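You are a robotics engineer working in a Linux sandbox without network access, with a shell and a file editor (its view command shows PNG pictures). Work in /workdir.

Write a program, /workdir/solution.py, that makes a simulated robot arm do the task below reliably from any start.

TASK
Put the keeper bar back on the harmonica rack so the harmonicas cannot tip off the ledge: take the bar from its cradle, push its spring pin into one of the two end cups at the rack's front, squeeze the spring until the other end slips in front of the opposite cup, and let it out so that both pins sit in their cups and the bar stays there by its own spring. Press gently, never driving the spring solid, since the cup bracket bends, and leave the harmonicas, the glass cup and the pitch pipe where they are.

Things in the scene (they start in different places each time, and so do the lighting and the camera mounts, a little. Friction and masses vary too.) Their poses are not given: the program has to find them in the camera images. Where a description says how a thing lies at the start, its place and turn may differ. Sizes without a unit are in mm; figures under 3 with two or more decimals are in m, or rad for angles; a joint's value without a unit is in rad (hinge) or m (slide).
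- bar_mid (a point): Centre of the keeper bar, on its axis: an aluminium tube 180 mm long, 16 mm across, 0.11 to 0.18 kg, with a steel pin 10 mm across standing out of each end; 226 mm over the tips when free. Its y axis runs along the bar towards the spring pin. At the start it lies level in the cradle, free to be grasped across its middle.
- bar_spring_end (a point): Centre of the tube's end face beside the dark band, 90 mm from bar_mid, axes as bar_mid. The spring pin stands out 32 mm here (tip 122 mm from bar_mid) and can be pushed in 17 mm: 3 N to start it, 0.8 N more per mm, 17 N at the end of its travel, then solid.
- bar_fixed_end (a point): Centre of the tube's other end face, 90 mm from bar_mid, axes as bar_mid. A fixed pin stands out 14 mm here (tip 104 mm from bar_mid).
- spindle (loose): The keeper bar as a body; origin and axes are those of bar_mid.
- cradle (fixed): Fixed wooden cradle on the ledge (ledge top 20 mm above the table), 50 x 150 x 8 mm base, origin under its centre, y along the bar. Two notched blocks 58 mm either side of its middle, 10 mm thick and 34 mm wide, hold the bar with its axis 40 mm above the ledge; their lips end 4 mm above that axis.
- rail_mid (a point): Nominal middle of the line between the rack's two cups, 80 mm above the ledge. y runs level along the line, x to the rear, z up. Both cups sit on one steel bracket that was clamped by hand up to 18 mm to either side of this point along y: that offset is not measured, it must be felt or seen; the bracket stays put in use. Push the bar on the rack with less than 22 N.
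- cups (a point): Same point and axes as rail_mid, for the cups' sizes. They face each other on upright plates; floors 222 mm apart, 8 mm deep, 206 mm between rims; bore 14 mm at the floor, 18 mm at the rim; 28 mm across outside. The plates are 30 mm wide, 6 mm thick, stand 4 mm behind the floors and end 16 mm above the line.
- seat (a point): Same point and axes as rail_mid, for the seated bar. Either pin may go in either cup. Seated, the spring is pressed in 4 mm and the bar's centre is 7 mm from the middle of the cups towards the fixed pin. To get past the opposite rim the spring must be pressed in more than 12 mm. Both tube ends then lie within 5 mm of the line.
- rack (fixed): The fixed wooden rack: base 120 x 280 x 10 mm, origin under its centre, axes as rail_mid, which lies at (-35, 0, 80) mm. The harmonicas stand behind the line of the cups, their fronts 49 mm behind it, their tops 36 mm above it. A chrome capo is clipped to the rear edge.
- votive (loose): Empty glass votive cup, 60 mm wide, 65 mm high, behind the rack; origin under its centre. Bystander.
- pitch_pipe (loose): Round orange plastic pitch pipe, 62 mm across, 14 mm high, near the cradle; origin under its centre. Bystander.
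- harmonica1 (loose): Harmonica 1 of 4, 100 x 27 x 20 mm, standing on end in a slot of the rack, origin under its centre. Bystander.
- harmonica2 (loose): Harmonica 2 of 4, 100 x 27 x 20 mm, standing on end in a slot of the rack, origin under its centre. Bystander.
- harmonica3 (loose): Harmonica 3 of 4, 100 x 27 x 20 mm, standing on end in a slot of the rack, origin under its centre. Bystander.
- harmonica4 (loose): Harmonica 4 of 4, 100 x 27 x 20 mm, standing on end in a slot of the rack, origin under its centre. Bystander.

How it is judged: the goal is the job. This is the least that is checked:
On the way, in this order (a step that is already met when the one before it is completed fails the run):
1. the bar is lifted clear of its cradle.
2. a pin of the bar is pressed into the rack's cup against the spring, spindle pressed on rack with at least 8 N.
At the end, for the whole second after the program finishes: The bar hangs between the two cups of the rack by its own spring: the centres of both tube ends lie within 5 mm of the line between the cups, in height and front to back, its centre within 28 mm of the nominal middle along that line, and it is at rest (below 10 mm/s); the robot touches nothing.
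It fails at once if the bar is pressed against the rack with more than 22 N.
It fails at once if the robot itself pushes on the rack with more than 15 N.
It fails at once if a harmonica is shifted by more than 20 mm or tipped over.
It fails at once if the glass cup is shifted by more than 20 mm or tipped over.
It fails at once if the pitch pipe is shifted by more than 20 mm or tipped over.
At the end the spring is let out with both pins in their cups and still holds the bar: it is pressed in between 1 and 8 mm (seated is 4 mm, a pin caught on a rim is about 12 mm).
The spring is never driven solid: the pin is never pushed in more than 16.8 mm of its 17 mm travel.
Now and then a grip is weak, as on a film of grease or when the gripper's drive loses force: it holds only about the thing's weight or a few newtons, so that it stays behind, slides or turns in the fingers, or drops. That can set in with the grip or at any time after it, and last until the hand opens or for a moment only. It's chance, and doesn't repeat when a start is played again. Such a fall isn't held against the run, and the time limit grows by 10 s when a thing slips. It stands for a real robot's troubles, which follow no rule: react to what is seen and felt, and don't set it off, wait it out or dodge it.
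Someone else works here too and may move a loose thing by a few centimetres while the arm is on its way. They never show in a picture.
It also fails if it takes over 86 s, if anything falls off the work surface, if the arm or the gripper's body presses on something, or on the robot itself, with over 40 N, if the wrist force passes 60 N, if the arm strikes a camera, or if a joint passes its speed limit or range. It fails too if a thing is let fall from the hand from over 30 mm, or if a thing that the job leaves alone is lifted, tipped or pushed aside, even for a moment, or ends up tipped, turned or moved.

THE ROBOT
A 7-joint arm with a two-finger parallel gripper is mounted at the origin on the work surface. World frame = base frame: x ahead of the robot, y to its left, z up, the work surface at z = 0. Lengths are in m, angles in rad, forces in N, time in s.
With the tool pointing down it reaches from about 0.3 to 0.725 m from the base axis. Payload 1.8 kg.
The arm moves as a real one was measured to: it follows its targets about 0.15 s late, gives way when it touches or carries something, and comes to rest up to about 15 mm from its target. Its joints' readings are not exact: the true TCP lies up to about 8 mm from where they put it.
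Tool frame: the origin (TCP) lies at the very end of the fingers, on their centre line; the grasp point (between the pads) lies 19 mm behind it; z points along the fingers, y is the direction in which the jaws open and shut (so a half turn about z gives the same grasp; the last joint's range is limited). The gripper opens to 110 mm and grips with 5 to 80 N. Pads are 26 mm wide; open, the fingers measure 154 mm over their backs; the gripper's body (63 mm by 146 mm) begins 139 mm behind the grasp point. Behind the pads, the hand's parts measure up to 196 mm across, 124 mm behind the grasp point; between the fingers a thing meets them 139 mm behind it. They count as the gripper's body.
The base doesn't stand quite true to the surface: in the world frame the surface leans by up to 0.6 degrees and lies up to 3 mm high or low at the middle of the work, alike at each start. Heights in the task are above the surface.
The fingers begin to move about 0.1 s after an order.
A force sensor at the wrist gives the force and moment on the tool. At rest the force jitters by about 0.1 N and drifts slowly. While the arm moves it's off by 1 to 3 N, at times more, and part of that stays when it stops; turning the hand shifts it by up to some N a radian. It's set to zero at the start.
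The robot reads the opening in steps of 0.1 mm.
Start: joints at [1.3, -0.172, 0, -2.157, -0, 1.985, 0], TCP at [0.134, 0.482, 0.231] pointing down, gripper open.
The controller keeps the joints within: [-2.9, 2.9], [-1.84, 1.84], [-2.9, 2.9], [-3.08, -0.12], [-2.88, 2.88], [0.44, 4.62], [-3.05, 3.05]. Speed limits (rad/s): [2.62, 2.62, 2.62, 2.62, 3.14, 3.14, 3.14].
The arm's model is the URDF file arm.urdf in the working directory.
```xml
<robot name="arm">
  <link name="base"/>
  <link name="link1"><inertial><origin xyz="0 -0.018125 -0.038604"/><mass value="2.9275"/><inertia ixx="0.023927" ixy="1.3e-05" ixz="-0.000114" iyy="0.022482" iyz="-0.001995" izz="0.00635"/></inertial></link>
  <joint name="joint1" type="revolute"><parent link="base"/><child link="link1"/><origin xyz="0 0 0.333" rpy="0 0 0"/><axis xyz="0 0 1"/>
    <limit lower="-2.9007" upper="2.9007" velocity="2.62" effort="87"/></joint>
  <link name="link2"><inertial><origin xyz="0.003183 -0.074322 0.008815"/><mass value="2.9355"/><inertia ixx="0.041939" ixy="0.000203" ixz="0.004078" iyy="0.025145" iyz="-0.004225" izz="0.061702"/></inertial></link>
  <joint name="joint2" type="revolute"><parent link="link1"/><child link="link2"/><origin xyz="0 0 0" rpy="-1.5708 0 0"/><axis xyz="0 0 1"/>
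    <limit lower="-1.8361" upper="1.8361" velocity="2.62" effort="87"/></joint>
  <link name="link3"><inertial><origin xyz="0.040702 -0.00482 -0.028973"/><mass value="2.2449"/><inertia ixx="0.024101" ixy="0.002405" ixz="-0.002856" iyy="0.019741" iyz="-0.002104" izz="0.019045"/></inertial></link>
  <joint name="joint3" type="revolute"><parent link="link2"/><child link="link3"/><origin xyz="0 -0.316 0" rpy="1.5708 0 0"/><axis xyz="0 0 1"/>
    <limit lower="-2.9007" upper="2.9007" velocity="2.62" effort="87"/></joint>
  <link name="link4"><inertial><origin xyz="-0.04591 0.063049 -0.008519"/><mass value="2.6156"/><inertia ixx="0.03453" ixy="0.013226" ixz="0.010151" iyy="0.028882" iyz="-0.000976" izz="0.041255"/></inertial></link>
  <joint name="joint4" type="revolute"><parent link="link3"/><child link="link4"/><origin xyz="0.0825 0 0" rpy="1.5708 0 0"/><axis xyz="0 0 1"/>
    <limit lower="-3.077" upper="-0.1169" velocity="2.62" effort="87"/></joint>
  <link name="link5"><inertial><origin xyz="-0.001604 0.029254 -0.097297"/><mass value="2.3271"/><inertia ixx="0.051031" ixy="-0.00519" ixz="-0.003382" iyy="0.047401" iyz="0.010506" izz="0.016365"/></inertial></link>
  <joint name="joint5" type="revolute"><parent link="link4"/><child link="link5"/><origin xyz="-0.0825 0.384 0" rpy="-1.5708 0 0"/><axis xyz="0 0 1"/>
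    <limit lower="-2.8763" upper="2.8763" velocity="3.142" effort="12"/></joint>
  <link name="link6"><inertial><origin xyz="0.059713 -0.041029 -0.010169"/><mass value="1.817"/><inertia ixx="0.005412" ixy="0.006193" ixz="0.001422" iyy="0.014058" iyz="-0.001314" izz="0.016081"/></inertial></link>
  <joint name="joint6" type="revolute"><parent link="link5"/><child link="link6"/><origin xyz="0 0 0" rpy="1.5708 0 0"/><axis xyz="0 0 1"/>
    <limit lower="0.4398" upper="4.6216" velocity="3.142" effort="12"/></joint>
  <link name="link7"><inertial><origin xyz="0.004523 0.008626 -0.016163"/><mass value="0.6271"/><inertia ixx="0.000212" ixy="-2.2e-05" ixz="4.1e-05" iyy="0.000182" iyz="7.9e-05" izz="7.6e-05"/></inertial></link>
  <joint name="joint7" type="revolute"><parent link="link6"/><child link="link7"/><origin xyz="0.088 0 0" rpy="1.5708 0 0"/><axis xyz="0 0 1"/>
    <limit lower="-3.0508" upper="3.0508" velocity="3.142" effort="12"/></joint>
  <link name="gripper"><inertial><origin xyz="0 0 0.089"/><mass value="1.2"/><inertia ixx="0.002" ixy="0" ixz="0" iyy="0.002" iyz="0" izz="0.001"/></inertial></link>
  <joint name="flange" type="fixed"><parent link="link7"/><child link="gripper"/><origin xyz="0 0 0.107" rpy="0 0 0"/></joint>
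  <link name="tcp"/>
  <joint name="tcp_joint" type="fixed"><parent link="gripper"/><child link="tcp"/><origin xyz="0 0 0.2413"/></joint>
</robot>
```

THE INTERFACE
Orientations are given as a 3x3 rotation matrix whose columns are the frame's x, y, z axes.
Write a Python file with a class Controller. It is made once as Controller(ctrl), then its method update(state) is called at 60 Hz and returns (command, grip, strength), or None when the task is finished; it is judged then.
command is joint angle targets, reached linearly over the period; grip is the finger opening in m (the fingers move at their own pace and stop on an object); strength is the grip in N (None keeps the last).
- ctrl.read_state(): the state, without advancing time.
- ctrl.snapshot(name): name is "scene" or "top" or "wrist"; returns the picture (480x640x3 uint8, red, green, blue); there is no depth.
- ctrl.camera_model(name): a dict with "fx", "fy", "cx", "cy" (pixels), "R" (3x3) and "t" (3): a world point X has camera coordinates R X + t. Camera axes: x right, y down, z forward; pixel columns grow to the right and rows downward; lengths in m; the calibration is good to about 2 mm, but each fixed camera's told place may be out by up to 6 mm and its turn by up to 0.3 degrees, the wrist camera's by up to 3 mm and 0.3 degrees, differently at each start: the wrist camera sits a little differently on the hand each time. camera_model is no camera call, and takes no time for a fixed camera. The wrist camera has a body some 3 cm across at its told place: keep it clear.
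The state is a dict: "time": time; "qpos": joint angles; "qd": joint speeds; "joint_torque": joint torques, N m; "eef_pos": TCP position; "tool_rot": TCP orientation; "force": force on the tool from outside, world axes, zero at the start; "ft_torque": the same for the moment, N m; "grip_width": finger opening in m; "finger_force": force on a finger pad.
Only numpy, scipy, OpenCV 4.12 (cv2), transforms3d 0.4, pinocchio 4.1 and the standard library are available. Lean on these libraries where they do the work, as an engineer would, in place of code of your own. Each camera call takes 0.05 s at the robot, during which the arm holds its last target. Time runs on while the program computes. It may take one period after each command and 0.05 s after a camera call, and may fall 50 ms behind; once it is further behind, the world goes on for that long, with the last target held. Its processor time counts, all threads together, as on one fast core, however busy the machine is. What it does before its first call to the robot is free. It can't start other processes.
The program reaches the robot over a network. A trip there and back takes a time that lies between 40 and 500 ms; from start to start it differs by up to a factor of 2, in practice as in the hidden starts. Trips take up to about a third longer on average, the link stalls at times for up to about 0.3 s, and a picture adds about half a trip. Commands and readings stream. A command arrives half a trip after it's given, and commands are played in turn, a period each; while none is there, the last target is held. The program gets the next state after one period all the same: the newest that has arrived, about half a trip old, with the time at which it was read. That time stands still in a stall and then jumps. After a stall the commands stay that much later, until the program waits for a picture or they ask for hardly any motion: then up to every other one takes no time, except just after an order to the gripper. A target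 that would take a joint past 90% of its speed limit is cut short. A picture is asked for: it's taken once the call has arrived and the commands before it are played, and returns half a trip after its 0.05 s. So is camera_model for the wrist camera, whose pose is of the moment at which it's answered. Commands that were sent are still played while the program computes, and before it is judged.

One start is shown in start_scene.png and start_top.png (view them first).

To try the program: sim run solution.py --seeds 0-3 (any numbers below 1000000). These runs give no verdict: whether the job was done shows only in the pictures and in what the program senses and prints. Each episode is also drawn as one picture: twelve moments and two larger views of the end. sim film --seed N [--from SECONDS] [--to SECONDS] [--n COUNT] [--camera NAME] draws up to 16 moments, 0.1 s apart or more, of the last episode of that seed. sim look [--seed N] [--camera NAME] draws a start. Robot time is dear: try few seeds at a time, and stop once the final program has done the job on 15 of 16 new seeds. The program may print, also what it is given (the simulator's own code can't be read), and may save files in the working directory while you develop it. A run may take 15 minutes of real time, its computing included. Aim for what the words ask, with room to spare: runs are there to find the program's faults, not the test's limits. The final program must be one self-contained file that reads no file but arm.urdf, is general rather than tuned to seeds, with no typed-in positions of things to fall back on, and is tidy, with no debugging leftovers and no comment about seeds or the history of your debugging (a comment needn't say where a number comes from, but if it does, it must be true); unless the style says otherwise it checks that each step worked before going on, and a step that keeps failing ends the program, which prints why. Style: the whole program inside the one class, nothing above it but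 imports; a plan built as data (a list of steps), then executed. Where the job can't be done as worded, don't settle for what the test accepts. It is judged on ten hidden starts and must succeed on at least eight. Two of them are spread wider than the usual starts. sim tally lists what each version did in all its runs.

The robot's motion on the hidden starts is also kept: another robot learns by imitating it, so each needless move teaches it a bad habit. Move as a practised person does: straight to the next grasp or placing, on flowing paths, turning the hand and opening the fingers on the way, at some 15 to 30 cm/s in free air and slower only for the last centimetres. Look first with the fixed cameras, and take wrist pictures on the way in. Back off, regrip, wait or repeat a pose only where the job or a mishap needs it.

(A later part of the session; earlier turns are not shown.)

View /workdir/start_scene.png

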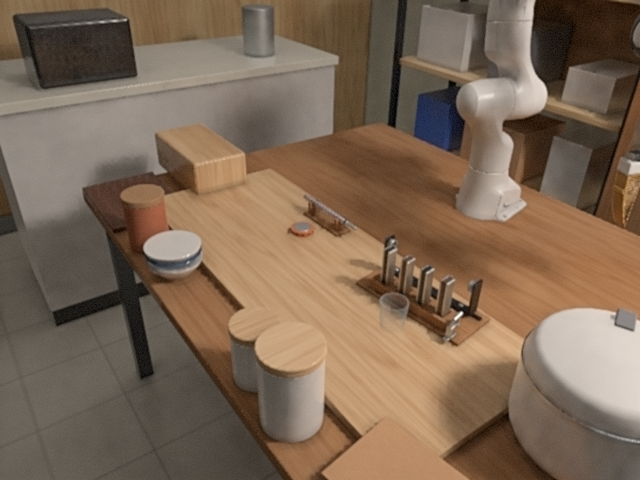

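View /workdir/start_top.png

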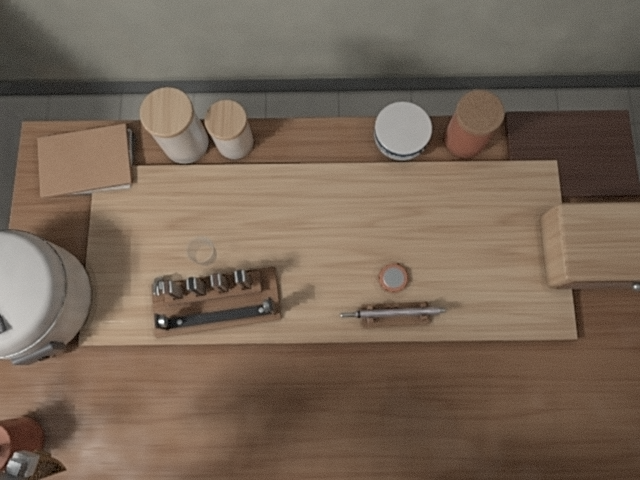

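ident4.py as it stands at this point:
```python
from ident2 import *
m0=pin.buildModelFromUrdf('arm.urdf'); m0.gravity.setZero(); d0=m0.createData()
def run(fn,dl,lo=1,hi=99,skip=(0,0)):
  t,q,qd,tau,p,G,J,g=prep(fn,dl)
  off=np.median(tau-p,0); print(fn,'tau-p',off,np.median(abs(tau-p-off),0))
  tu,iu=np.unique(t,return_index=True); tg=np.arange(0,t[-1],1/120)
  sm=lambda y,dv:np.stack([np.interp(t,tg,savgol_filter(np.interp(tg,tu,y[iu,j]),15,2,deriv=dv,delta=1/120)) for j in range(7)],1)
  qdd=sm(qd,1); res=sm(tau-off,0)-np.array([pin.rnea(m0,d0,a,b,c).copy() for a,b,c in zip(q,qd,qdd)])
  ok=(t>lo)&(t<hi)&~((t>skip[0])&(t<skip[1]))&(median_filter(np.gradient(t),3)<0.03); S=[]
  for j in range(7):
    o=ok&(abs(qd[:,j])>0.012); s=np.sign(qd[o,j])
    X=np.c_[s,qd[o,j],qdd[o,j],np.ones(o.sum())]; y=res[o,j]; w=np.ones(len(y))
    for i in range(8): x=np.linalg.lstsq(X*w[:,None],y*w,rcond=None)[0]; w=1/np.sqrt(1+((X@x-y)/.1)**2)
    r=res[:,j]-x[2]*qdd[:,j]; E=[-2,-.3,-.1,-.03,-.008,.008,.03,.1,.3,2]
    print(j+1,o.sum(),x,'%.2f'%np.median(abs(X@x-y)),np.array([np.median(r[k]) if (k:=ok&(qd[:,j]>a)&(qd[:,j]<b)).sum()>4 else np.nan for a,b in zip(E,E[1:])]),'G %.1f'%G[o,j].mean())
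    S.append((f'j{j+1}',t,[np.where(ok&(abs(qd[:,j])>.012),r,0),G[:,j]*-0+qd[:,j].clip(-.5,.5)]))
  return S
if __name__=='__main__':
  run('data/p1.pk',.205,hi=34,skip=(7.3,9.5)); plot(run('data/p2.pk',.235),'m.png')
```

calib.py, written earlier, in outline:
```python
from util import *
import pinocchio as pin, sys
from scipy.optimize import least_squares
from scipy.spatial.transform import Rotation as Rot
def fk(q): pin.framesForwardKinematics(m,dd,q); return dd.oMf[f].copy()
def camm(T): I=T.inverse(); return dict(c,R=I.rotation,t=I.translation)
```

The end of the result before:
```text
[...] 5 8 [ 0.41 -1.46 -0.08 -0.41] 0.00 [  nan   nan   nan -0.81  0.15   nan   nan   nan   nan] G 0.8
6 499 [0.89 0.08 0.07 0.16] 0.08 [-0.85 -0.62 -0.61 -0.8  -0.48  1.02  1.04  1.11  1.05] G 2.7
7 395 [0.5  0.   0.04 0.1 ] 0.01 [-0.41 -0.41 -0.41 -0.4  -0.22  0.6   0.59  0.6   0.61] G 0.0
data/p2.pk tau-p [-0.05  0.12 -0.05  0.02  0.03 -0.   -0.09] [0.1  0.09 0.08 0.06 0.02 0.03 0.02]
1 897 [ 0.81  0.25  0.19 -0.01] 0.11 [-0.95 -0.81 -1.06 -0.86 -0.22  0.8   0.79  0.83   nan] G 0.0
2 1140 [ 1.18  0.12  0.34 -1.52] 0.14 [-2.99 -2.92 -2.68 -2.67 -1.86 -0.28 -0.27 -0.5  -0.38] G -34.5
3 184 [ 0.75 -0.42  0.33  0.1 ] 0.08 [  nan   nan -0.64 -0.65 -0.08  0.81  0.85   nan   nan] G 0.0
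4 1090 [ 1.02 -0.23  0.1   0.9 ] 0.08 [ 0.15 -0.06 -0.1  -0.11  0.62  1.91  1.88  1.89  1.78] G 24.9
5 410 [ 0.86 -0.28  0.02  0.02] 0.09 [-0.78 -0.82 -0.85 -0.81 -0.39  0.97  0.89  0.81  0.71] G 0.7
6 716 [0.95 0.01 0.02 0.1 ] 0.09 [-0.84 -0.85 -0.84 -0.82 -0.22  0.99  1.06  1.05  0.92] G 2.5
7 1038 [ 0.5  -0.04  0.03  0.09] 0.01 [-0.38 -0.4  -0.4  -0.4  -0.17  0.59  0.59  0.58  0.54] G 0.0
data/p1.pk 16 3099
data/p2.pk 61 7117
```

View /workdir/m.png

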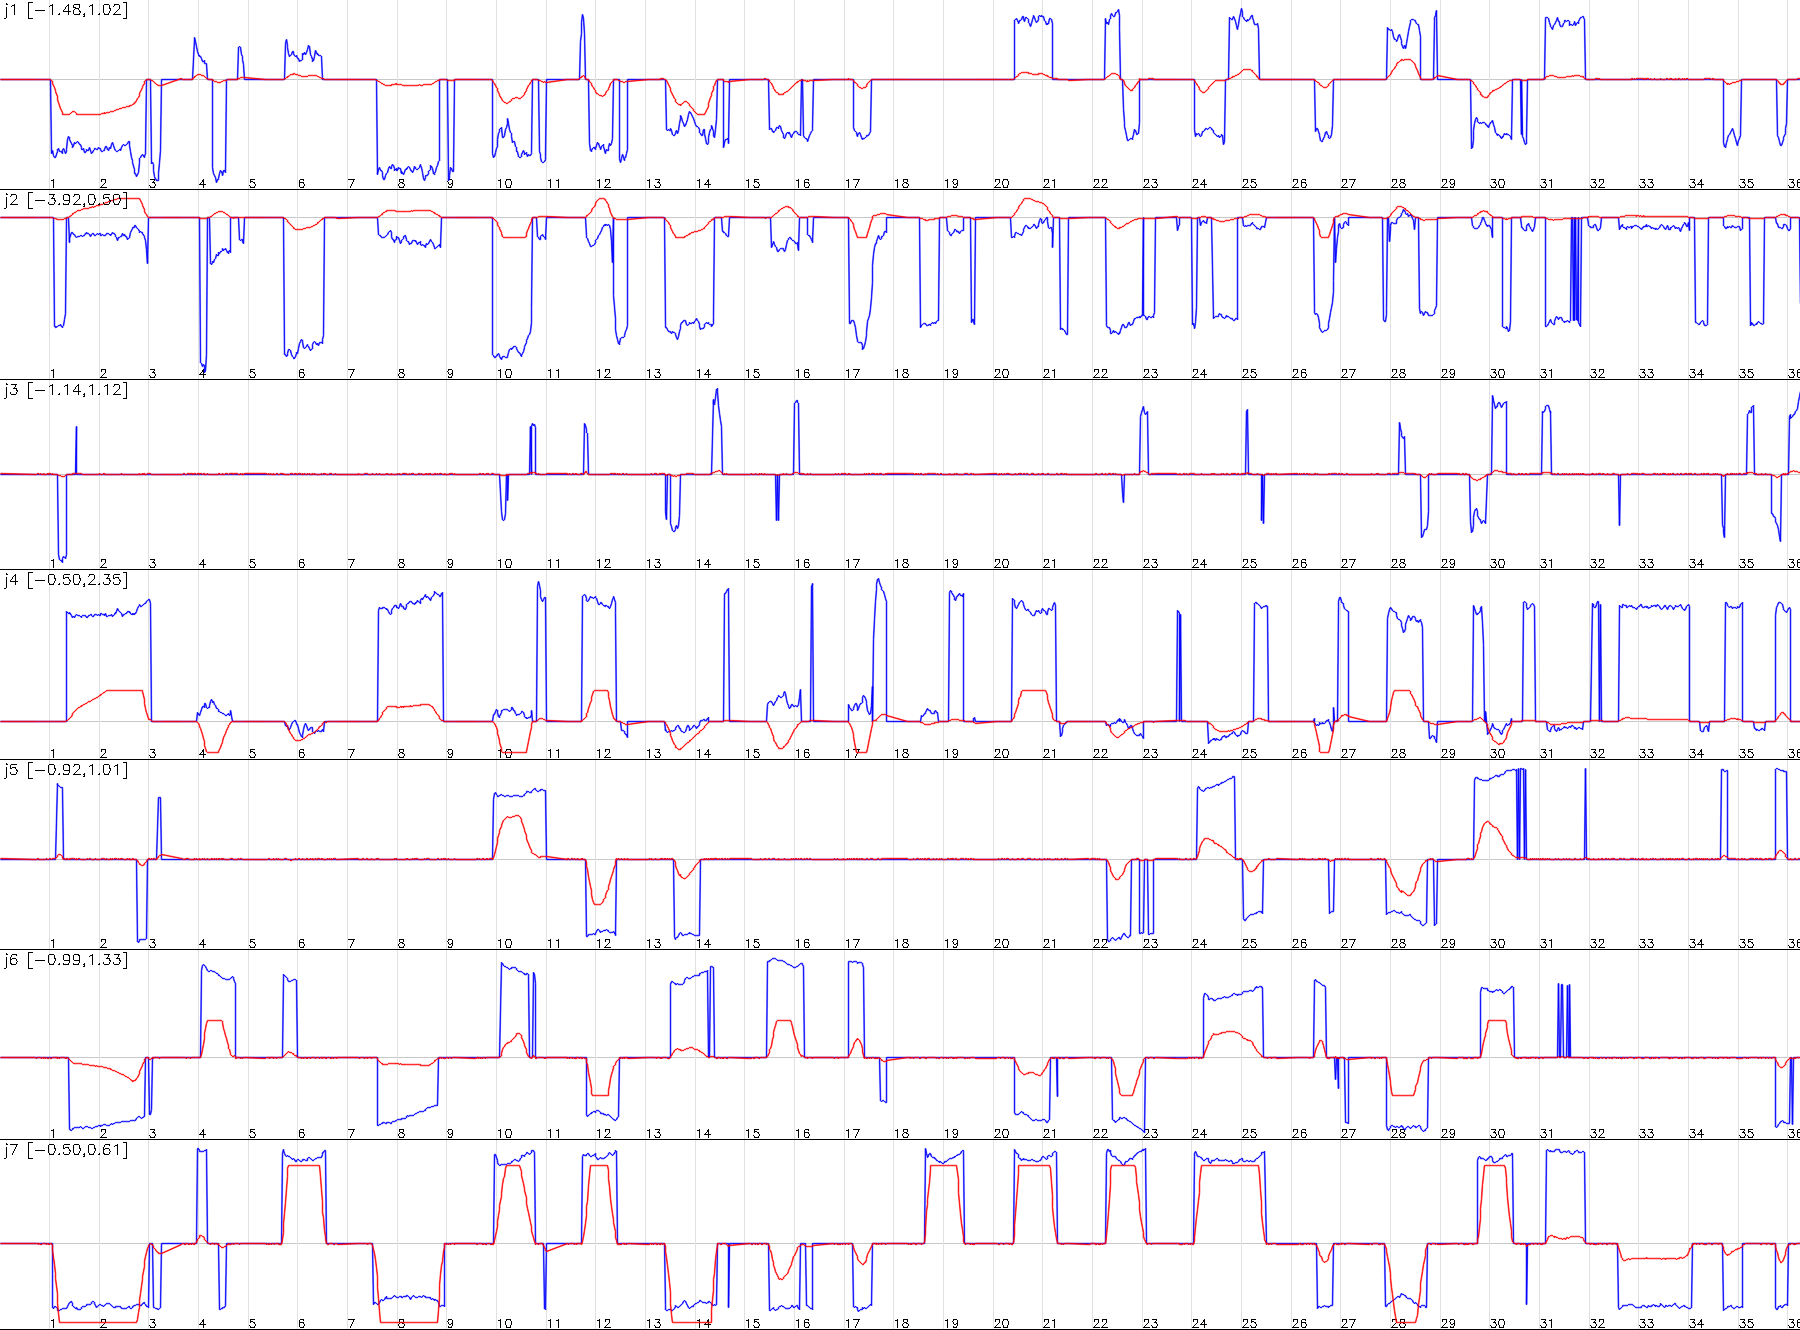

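```bash
cd /workdir; cat > ident5.py <<'E'
from ident4 import *
R=[]
for fn,dl,hi,skip in(('data/p1.pk',.205,34,(7.3,9.5)),('data/p2.pk',.235,99,(0,0))):
  t,q,qd,tau,p,G,J,g=prep(fn,dl); off=np.array([-.08,.1,-.08,.02,.02,0,-.09])
  tu,iu=np.unique(t,return_index=True); tg=np.arange(0,t[-1],1/120)
  sm=lambda y,dv:np.stack([np.interp(t,tg,savgol_filter(np.interp(tg,tu,y[iu,j]),15,2,deriv=dv,delta=1/120)) for j in range(7)],1)
  qdd=sm(qd,1); res=sm(p,0)-np.array([pin.rnea(m0,d0,a,b,c).copy() for a,b,c in zip(q,qd,qdd)])
  ok=(t>1)&(t<hi)&~((t>skip[0])&(t<skip[1]))&(median_filter(np.gradient(t),3)<0.03)
  R.append([x[ok] for x in(q,qd,qdd,res,G,J,tau-p)])
q,qd,qdd,res,G,J,dif=[np.concatenate(x) for x in zip(*R)]
for j in range(7):
  o=(abs(qd[:,j])>.012)&(abs(qd).max(1)<.7); s=np.sign(qd[:,j])
  for name,ex in(('-',[]),('q',[q[:,j]]),('G',[G[:,j]]),('Jz',[J[:,2,j]]),('q,G',[q[:,j],G[:,j]]),('allq',list(q[:,[0,1,3,5,6]].T))):
    X=np.stack([s,qd[:,j],qdd[:,j],1+0*s]+ex,1)[o]; y=res[o,j]; w=np.ones(len(y))
    for i in range(8): x=np.linalg.lstsq(X*w[:,None],y*w,rcond=1e-4)[0]; w=1/np.sqrt(1+((X@x-y)/.1)**2)
    print(j+1,name,np.round(x,3).tolist(),'%.3f'%np.median(abs(X@x-y)))
E
python ident5.py
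cat > calib2.py <<'E'
from calib import *
D=load('data/matches.pk')
rng=np.random.default_rng(0)
D=[(Q,[(i,j,a[k],b[k]) for i,j,a,b in M for k in [rng.permutation(len(a))[:80]]]) for Q,M in D]
def res(x,use,per=False):
    r=[]
    for n in use:
        Q,M=D[n]; mt=MOUNT*pin.exp6(x[7+6*n:13+6*n]/1e3); T=[fk(q+x[:7]/1e3+x[20:27]*1e-3*pin.computeGeneralizedGravity(m,dd,q))*mt for q in Q]
        for i,j,a,b in M:
            S=T[i].inverse()*T[j]; E=pin.skew(S.translation)@S.rotation; sc=np.r_[[1/(1+x[19]/1e3)]*2,1]; a=a*sc; b=b*sc
            Eb,Ea=b@E.T,a@E; e=(a*Eb).sum(1)/np.sqrt((Eb[:,:2]**2+Ea[:,:2]**2).sum(1))*431; r.append(e)
            if per: print(n,i,j,len(e),'%.2f %.2f'%(np.median(e),np.median(abs(e))),end=' | ')
    return np.concatenate(r)
for name,use,sd in(('none',[0,1],np.r_[[1e-4]*7,np.tile([2,2,2,3,3,3],2),1e-4,[1e-6]*7]),('offs',[1],np.r_[[15]*7,np.tile([2,2,2,3,3,3],2),1e-4,[1e-6]*7]),('offs',[0,1],np.r_[[15]*7,np.tile([2,2,2,3,3,3],2),1e-4,[1e-6]*7]),('offs+f+flex',[0,1],np.r_[[15]*7,np.tile([2,2,2,3,3,3],2),10,[.2]*7])):
    z=np.zeros(27)
    for sc in(3,.6): r=least_squares(lambda z:np.r_[res(z*sd,use)/sc,z],z,loss='cauchy',max_nfev=30); z=r.x
    x=z*sd; print(name,use,np.median(abs(res(x,use))),'\n',x[:7],x[7:19],x[19],x[20:],'\n',(np.sqrt(np.diag(np.linalg.pinv(r.jac.T@r.jac)))*sd)[:13])
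res(x,use,True)
E
python calib2.py
```

```text
1 - [0.839, -0.023, 0.157, -0.133] 0.138
1 q [0.832, -0.236, 0.063, -0.094, -0.389] 0.070
1 G [0.839, -0.023, 0.157, -0.133, 0.0] 0.138
1 Jz [0.839, -0.023, 0.157, -0.133, 0.0] 0.138
1 q,G [0.832, -0.236, 0.063, -0.094, -0.389, -0.0] 0.070
1 allq [0.834, -0.143, 0.077, 0.424, -0.366, -0.106, -0.055, -0.309, -0.022] 0.060
2 - [1.201, 0.209, 0.326, -1.52] 0.128
2 q [1.203, 0.542, 0.269, -1.514, -1.401] 0.096
2 G [1.201, 0.582, 0.275, -0.183, 0.041] 0.100
2 Jz [1.204, 0.585, 0.28, 0.825, 4.303] 0.097
2 q,G [1.207, 0.527, 0.267, -2.712, -2.62, -0.037] 0.092
2 allq [1.202, 0.538, 0.282, -1.825, 0.132, -0.167, -0.874, -0.73, 0.081] 0.094
3 - [0.782, -1.005, 0.161, -0.03] 0.076
3 q [0.741, -0.368, 0.137, -0.037, -3.294] 0.075
3 G [0.784, -0.746, 0.165, -0.026, -0.17] 0.074
3 Jz [0.773, -0.961, 0.161, -0.035, -9.062] 0.081
3 q,G [0.746, 0.187, 0.14, -0.029, -3.954, -0.365] 0.071
3 allq [0.713, -0.058, 0.097, 1.003, -0.133, -0.867, 0.755, 0.259, -0.008] 0.077
4 - [0.985, -0.055, 0.069, 0.919] 0.103
4 q [0.993, -0.029, 0.089, 1.713, 0.383] 0.102
4 G [0.981, -0.033, 0.071, 0.568, 0.014] 0.102
4 Jz [0.979, -0.026, 0.071, 0.558, 0.796] 0.103
4 q,G [0.998, -0.054, 0.093, 5.465, 0.692, -0.127] 0.092
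4 allq [0.978, -0.088, 0.085, 1.531, -0.166, -1.15, 1.336, 1.042, -0.1] 0.061
5 - [0.859, 0.056, 0.026, 0.089] 0.078
5 q [0.89, -0.213, -0.025, 0.059, -0.744] 0.056
5 G [0.893, -0.232, -0.026, 0.378, -0.476] 0.055
5 Jz [0.904, -0.273, -0.029, 0.027, -12.61] 0.066
5 q,G [0.897, -0.253, -0.028, 0.306, -0.192, -0.369] 0.057
5 allq [0.799, 0.091, 0.033, -0.136, -0.006, -0.434, 0.258, 0.374, 0.095] 0.019
6 - [0.894, 0.119, 0.043, 0.132] 0.085
6 q [0.894, 0.128, 0.046, 0.004, 0.062] 0.088
6 G [0.913, 0.026, 0.057, -0.603, 0.28] 0.080
6 Jz [0.913, 0.036, 0.058, -0.58, 8.328] 0.086
6 q,G [0.919, -0.011, 0.05, -0.449, -0.187, 0.37] 0.083
6 allq [0.923, -0.08, 0.042, 0.336, -0.139, -0.722, 0.792, 0.672, -0.089] 0.013
7 - [0.488, -0.1, 0.028, 0.085] 0.015
7 q [0.488, -0.1, 0.028, 0.085, -0.0] 0.015
7 G [0.488, -0.101, 0.028, 0.085, -0.965] 0.015
7 Jz [0.488, -0.1, 0.028, 0.085, -0.0] 0.015
7 q,G [0.488, -0.101, 0.028, 0.085, 0.0, -0.979] 0.015
7 allq [0.488, -0.11, 0.027, 0.063, -0.017, 0.097, -0.056, -0.047, 0.0] 0.015
none [0, 1] 1.1876926228176152 
 [-0. -0.  0.  0.  0. -0.  0.] [  0.45  19.96  12.41  23.39 -10.21  17.84   3.09   3.96  -2.74  15.03  -2.73  20.5 ] 1.9703604269459264e-08 [-0. -0.  0.  0.  0.  0.  0.] 
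 [0.   0.   0.   0.   0.   0.   0.   2.11 7.41 4.6  0.88 1.23 2.35]
offs [1] 0.7846780034001047 
 [-0.01 -3.46  2.91 -1.77 15.66 -3.69  6.04] [-0.   -0.   -0.    0.    0.   -0.    0.67  0.98 -1.13  8.37  4.21  0.45] 8.360599105246702e-09 [ 0. -0.  0. -0. -0.  0.  0.] 
 [15.    3.84  1.16  1.77  0.41  0.7   3.15  2.    2.    2.    3.    3.    3.  ]
offs [0, 1] 0.846506972295628 
 [ 0.04 -2.64  3.45 -1.75 15.6  -3.4   6.65] [-0.27 -0.09 -0.11  2.44  2.49  1.13  0.68  0.99 -1.07  8.4   4.21 -0.18] 2.806516181340521e-08 [ 0.  0. -0.  0.  0.  0.  0.] 
 [15.    3.64  1.12  1.72  0.39  0.65  2.58  1.92  1.92  1.78  0.98  1.14  2.57]
offs+f+flex [0, 1] 0.8298834824451355 
 [ -0.   -59.3   11.77 -26.95  13.89  -1.98   6.31] [ 0.14  0.82 -0.7   2.12 -0.42  1.83  1.6   0.54 -9.18  5.18  2.2  -1.2 ] 17.561599511508135 [ 0.   -0.62 -6.37  0.02  3.11  0.02 -0.  ] 
 [15.    7.85  1.57  4.66  0.58  1.05  3.2   1.92  2.39  2.04  1.16  1.18  3.25]
0 1 0 80 -0.05 1.52 | 0 2 0 80 0.03 1.44 | 0 2 1 80 0.23 1.27 | 0 3 0 80 0.20 1.32 | 0 3 1 80 -0.13 1.28 | 0 3 2 69 0.39 1.60 | 0 5 4 80 -0.23 1.34 | 0 6 4 80 0.20 0.99 | 0 6 5 80 -0.21 0.72 | 0 7 4 80 -0.11 0.87 | 0 7 5 80 -0.16 1.60 | 0 7 6 80 0.29 1.08 | 0 8 4 80 0.18 0.85 | 0 8 5 80 -0.03 1.06 | 0 8 6 80 0.01 1.67 | 0 8 7 80 -0.29 0.95 | 1 1 0 80 -0.25 0.82 | 1 2 0 80 -0.02 1.05 | 1 2 1 80 0.16 1.08 | 1 3 0 80 -0.31 0.66 | 1 3 1 80 0.55 0.65 | 1 3 2 80 0.33 0.36 | 1 4 0 80 -0.08 0.53 | 1 4 1 80 0.24 0.71 | 1 4 2 80 0.41 0.71 | 1 4 3 80 0.36 0.65 | 1 5 0 60 -0.04 0.47 | 1 5 1 50 0.17 0.30 | 1 5 2 67 0.09 0.22 | 1 5 3 80 -0.24 0.35 | 1 5 4 80 0.33 2.04 | 1 6 0 8 -0.56 0.59 | 1 6 4 10 -0.05 0.16 | 1 6 5 47 -0.65 1.01 | 1 7 5 15 -0.07 0.93 | 1 7 6 80 0.28 0.51 | 1 8 5 16 -0.67 1.28 | 1 8 6 80 0.38 0.69 | 1 8 7 80 0.12 1.22 | 1 9 5 12 -0.24 0.49 | 1 9 6 80 0.32 0.44 | 1 9 7 80 0.12 0.69 | 1 9 8 80 0.27 1.11 | 1 10 4 27 0.21 0.69 | 1 10 5 66 0.03 0.15 | 1 10 6 75 -0.14 1.47 | 1 10 7 67 -0.21 1.26 | 1 10 8 44 -0.32 0.91 | 1 10 9 48 -0.58 0.83 |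 1 11 3 10 -0.35 0.69 | 1 11 5 25 -0.20 0.26 | 1 11 6 79 0.34 1.38 | 1 11 7 80 0.88 1.40 | 1 11 8 80 1.07 2.13 | 1 11 9 80 0.32 1.12 | 1 11 10 80 -0.65 1.14 | 1 12 6 39 -0.18 0.85 | 1 12 7 80 -0.54 0.92 | 1 12 8 75 -0.69 1.07 | 1 12 9 80 -0.34 1.02 | 1 12 10 80 -0.14 0.87 | 1 12 11 80 -0.31 0.58 | 1 13 6 57 0.43 0.55 | 1 13 7 80 0.06 0.31 | 1 13 8 80 0.14 0.99 | 1 13 9 80 0.28 0.65 | 1 13 10 80 0.21 1.13 | 1 13 11 80 0.40 0.68 | 1 13 12 80 0.03 1.34 | 1 14 6 64 0.16 0.64 | 1 14 7 60 -0.47 0.90 | 1 14 8 50 0.03 0.99 | 1 14 9 80 -0.85 1.23 | 1 14 10 80 0.14 0.87 | 1 14 11 80 -0.16 0.48 | 1 14 12 80 -0.30 0.54 | 1 14 13 80 0.18 0.77 |
```

```bash
cd /workdir; cat > calib3.py <<'E'
from calib import *
from scipy.ndimage import map_coordinates
line=np.linspace
def rack(p):
    pw,py,sw,sz,ky,kr,kz=p[:7]; a=np.linspace(0,2*np.pi,17)[:-1]
    E=[line([py,-12,16],[py,12,16],12),line([119.8,pw,16],[116,pw,16],5),line([116,-pw,16],[119.8,-pw,16],5),line([80,sw,sz],[5,sw,sz],10),line([5,-sw,sz],[80,-sw,sz],10),np.c_[ky+kr*np.cos(a),-kr*np.sin(a),kz+0*a]]
    return E+[e*[-1,-1,1] for e in E]
def bar(p):
    b0,b1,r,e,e2=p[7:]
    a=np.linspace(-.7,.7,10); arc=lambda x,r:np.c_[x+0*a,r*np.sin(a),r*np.cos(a)]
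    return [arc(b1,r),arc(b0,r)[::-1],line([b1-1,r,0],[b0+1,r,0],5),line([b0+1,-r,0],[b1-1,-r,0],5),arc(e,8)[2:-2],arc(e2,8)[::-1][2:-2]]
def uv(E,p,mm):
    R=pin.rpy.rpyToMatrix(*np.radians(p[5:2:-1]))
    U=[proj(mm,(e@R.T+p[:3])/1e3) for e in E]
    t=np.vstack([np.gradient(e,axis=0) for e in U]); t/=np.linalg.norm(t,axis=1)[:,None]
    return np.vstack(U),np.c_[-t[:,1],t[:,0]]
V=[]
for n,fn in enumerate(('data/p1.pk','data/p2.pk')):
    for p in load(fn)['pics'][1:]:
        if p['tag'] in('held','lift','0_6'): continue
        L=cv2.GaussianBlur(cv2.cvtColor(p['im'],cv2.COLOR_RGB2GRAY).astype(np.float32),(0,0),.7)
        M=np.ones((480,640),np.uint8); M[445:]=0; w=p['st']['grip_width']
        for sg in(-1,1): x=360+sg*w*950; cv2.fillPoly(M,[np.array([[x-sg*15,245],[x+sg*170,300],[x+sg*420,380],[x+sg*420,480],[x-sg*15+sg*w*1000,480],[x-sg*15,310]]).astype(np.int32)],0)
        if w<.01: M[250:]=0
        V.append(dict(n=n,k=int(p['tag'][0] in 'r1'),q=p['st']['qpos']-p['st']['qd']*.08*(abs(p['st']['qd'])>.008),L=L,M=M,im=p['im'],tag=p['tag']))
x0=np.r_[0,-2.6,3.4,-1.7,15.6,-3.4,6.6, [0]*6,[0]*6, 15,121,12,-66,90,5,-64,79,85,8.2,-90,90, 606,-199,60,101.5,0,0, 511,160,100,75,0,0, 598,302,60,96,0,0, 523,-143,100,104,0,0].astype(float)
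sd=np.r_[.01,[10]*6,np.tile([1.7,1.7,1.7,3,3,3],2),1,.001,3,3,9,2,3,3,3,1,.3,.3,np.tile([20,20,3,5,.5,.001,20,20,3,5,.5,.5],2)]
def cam(x,v): return camm(fk(v['q']+x[:7]/1e3)*MOUNT*pin.exp6(x[7+6*v['n']:13+6*v['n']]/1e3))
def UV(x,v): i=31+12*v['n']+6*v['k']; return uv((bar,rack)[v['k']](x[19:31]),x[i:i+6],cam(x,v))
def samp(L,X): return map_coordinates(L,[X[...,1],X[...,0]],order=1)
x=x0.copy()
for it,w in enumerate((3,3,2,2,1.5)):
    for v in V:
        u,n=UV(x,v); L=v['L']; vis=samp(v['M'].astype(float),u)>.9
        if it<2:
            r=(30,8)[it]; S=np.stack(np.meshgrid(*[np.arange(-r,r+1)]*2),-1).reshape(-1,1,2); X=u[vis]+S
            u=u+S[np.tanh((samp(L,X+n[vis])-samp(L,X-n[vis]))/30).sum(1).argmax()]
        s=np.arange(-w,w+.01,.1); X=u[:,None]+s[None,:,None]*n[:,None]; g=lambda X:map_coordinates(L,[X[...,1],X[...,0]],order=3)
        G=g(X+.5*n[:,None])-g(X-.5*n[:,None]); k=G.argmax(1); v['m']=(u+s[k][:,None]*n,n,(G.max(1)>4)&vis&(k>0)&(k<len(s)-1))
    def res(x): return [((UV(x,v)[0]-v['m'][0])*v['m'][1]).sum(1)[v['m'][2]] for v in V]
    r=least_squares(lambda z:np.r_[np.concatenate(res(x0+z*sd))/.4,z],(x-x0)/sd,loss='soft_l1' if it<3 else 'cauchy',max_nfev=12); x=x0+r.x*sd
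e=np.sqrt(np.diag(np.linalg.pinv(r.jac.T@r.jac)))*sd
for a,b in((0,7),(7,19),(19,31),(31,43),(43,55)): print(x[a:b],'\n  +-',e[a:b])
print([(v['tag'],len(k),round(float(np.median(abs(k))),2)) for v,k in zip(V,res(x))])
o=[]
for v in V:
    im=cv2.resize(v['im'],None,fx=3,fy=3,interpolation=cv2.INTER_CUBIC); u=UV(x,v)[0]
    for p in u: cv2.circle(im,tuple(np.round(p*3+1).astype(int)),1,(0,255,0),-1)
    k=u[:12] if u[:12,1].mean()<u[-12:,1].mean() or not v['k'] else u[len(u)//2:][:12]
    o.append(cv2.getRectSubPix(im,(260,340),tuple(k.mean(0)*3+[0,110])))
o+=[o[0]*0]*(-len(o)%8); save('m.png',np.vstack([np.hstack(o[i:i+8]) for i in range(0,len(o),8)]))
E
time python calib3.py
```

View /workdir/m.png

```text
[-0.   15.39  8.28 10.62 14.52 -5.94  4.54] 
  +- [0.01 3.69 1.43 2.07 0.6  0.81 3.44]
[ 0.1  -4.27  0.33  6.08  2.95  6.6   1.11  1.9  -2.84  8.94  3.5  -0.95] 
  +- [1.66 2.97 1.58 1.05 1.25 3.84 0.34 0.33 0.42 0.86 0.98 3.29]
[ 14.97 121.    15.09 -55.01  90.18   5.02 -58.16  80.12  85.7    8.01 -90.05  90.04] 
  +- [0.04 0.   0.07 0.51 0.08 0.03 0.3  0.25 0.25 0.05 0.25 0.25]
[ 607.52 -184.55   53.99  101.66    0.15    0.    513.19  165.21   96.38   74.77    0.01    1.01] 
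  +- [1.8  3.41 2.39 0.27 0.43 0.   1.97 3.18 2.19 0.22 0.13 0.17]
[ 602.19  295.97   58.93   95.82   -0.93   -0.    528.02 -150.05   99.66  105.95   -0.23    0.19] 
  +- [1.19 0.93 1.63 0.5  0.2  0.   0.72 0.81 1.52 0.11 0.11 0.14]
[('bar10', 42, 0.12), ('bar5', 42, 0.09), ('bar0', 36, 0.13), ('rack8f', 51, 0.19), ('rack8', 48, 0.17), ('rack3', 46, 0.15), ('rack3f', 46, 0.15), ('rack0f', 46, 0.24), ('0_1', 39, 0.41), ('0_2', 39, 0.17), ('0_3', 32, 0.11), ('0_4', 30, 0.32), ('0_5', 38, 0.19), ('1_7', 89, 0.33), ('1_8', 93, 0.45), ('1_9', 76, 0.3), ('1_10', 57, 0.34), ('1_11', 65, 0.26), ('1_12', 73, 0.62), ('1_13', 77, 0.42), ('1_14', 104, 0.25), ('1_15', 72, 0.7)]

real	0m41.143s
user	0m55.097s
sys	0m0.261s
```

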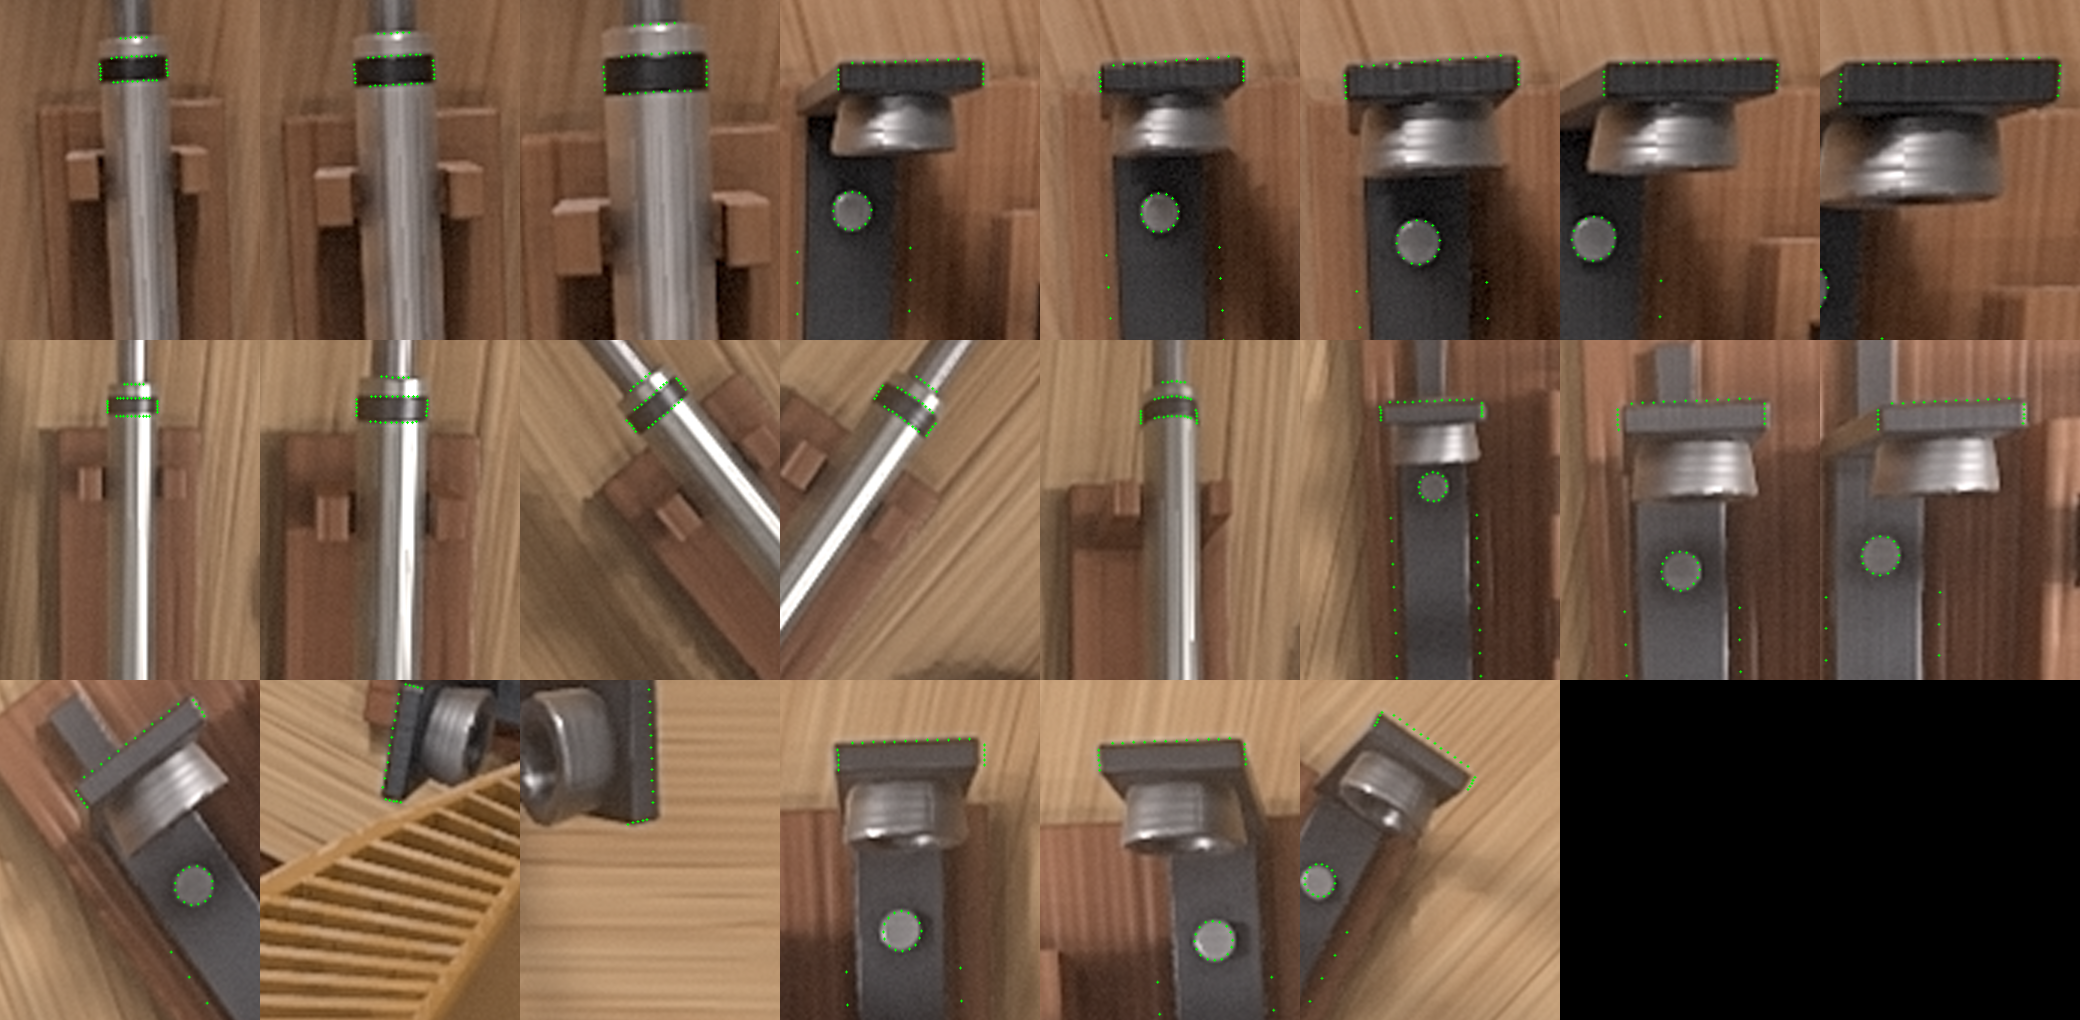

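```bash
cd /workdir; python - <<'E'
s=open('calib3.py').read()
s=s.replace("        M=np.ones","        I=cv2.GaussianBlur(p['im'].astype(np.float32),(0,0),.7); L=np.stack([L,L+.5*(I[...,0]-I[...,2]),2*(I[...,0]-I[...,2])])\n        M=np.ones")
s=s.replace("def samp(L,X): return map_coordinates(L,[X[...,1],X[...,0]],order=1)","""CH=[np.zeros(42),np.tile(np.r_[[1]*22,[2]*20,[0]*16],2)]
def samp(L,X,ch=None,order=1):
    if ch is None: return map_coordinates(L,[X[...,1],X[...,0]],order=1)
    return sum((ch==k)*map_coordinates(L[k],[X[...,1],X[...,0]],order=order) for k in range(3))""")
s=s.replace("samp(L,X+n[vis])-samp(L,X-n[vis])","samp(L,X+n[vis],CH[v['k']][vis])-samp(L,X-n[vis],CH[v['k']][vis])").replace("map_coordinates(L,[X[...,1],X[...,0]],order=3)","samp(L,X,CH[v['k']][:,None],3)")
s=s.replace("15,121,12,-66,90,5,-64,79,85","15,121,11,-60,90,5,-58,80,86").replace("0,-2.6,3.4,-1.7,15.6,-3.4,6.6,","0,0,3.4,0,15,-4,6,")
s=s.replace("104,0,0].astype","104,0,0, 0,0,0].astype").replace("5,.5,.5],2)]","5,.5,.5],2),.4,.4,3]")
s=s.replace("    r=least_squares(lambda z:np.r_[np.concatenate(res(x0+z*sd))/.4,z]","""    def plane(x):
        r=[]; g=np.radians(x[55:57])
        for i,h in((31,60),(37,100),(43,60),(49,100)):
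            p=x[i:i+6]; a=np.radians(p[3]); r+=[(p[2]-h-x[57]-g@(p[:2]-[550,0]))/.1,(np.radians(p[4])+g@[np.cos(a),np.sin(a)])/3e-4,(h>70)*(np.radians(p[5])-g@[-np.sin(a),np.cos(a)])/3e-4]
        return np.repeat(np.array(r)/5,25)
    r=least_squares(lambda z:np.r_[np.concatenate(res(x0+z*sd))/.5,plane(x0+z*sd),np.repeat(z/3,9)]""").replace("(43,55))","(43,55),(55,58))")
open('calib3.py','w').write(s)
E
python calib3.py
```

View /workdir/m.png

```text
[ 0.   12.    4.92  7.42 18.49 -6.69  3.34] 
  +- [0.01 2.5  1.48 1.93 0.51 0.79 2.8 ]
[-0.49  0.58 -1.5   0.31  5.67  4.58  1.13 -0.33 -2.86  2.45  3.37 -2.75] 
  +- [1.64 1.42 0.63 0.9  1.04 2.87 0.32 0.29 0.35 0.77 0.88 2.72]
[ 14.85 121.    12.18 -61.69  90.09   4.99 -57.65  79.92  85.44   7.95 -89.71  89.72] 
  +- [0.04 0.   0.03 0.33 0.07 0.03 0.27 0.27 0.27 0.05 0.27 0.26]
[ 607.2  -190.97   59.54  101.65   -0.22    0.    508.02  159.15  101.15   73.42   -0.01    0.46] 
  +- [1.73 1.98 1.06 0.31 0.05 0.   1.7  1.87 0.88 0.18 0.04 0.1 ]
[ 601.15  294.88   60.77   95.46   -0.18   -0.    526.82 -149.99  100.28  105.81   -0.25    0.37] 
  +- [1.3  0.98 1.   0.74 0.04 0.   0.58 0.8  0.93 0.11 0.05 0.1 ]
[-0.43  0.14  0.45] 
  +- [0.1  0.03 0.95]
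[('bar10', 42, 0.1), ('bar5', 42, 0.11), ('bar0', 36, 0.09), ('rack8f', 58, 0.1), ('rack8', 58, 0.12), ('rack3', 54, 0.2), ('rack3f', 56, 0.14), ('rack0f', 51, 0.1), ('0_1', 38, 0.39), ('0_2', 39, 0.29), ('0_3', 32, 0.22), ('0_4', 31, 0.35), ('0_5', 38, 0.3), ('1_7', 111, 0.2), ('1_8', 114, 0.41), ('1_9', 96, 0.31), ('1_10', 67, 0.27), ('1_11', 79, 0.26), ('1_12', 116, 0.3), ('1_13', 114, 0.79), ('1_14', 116, 0.28), ('1_15', 67, 0.44)]
```

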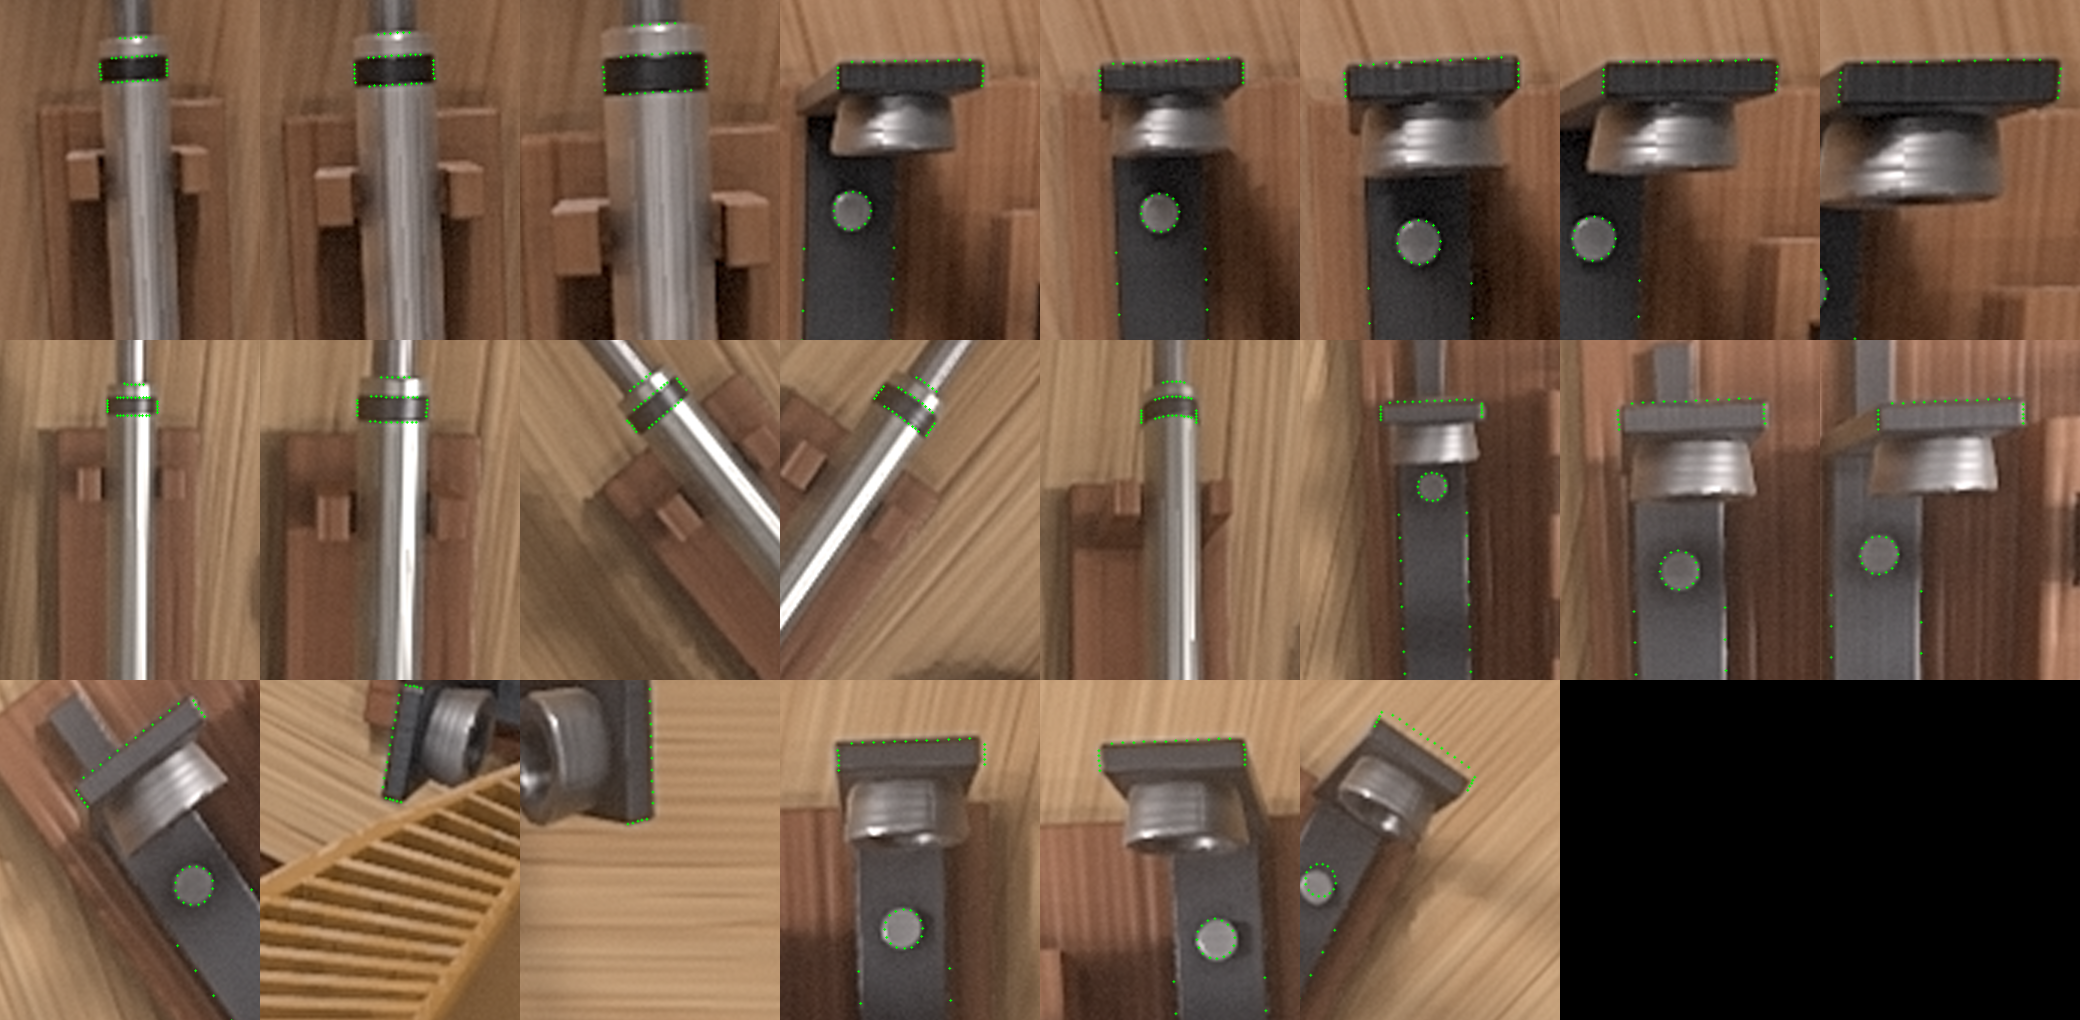

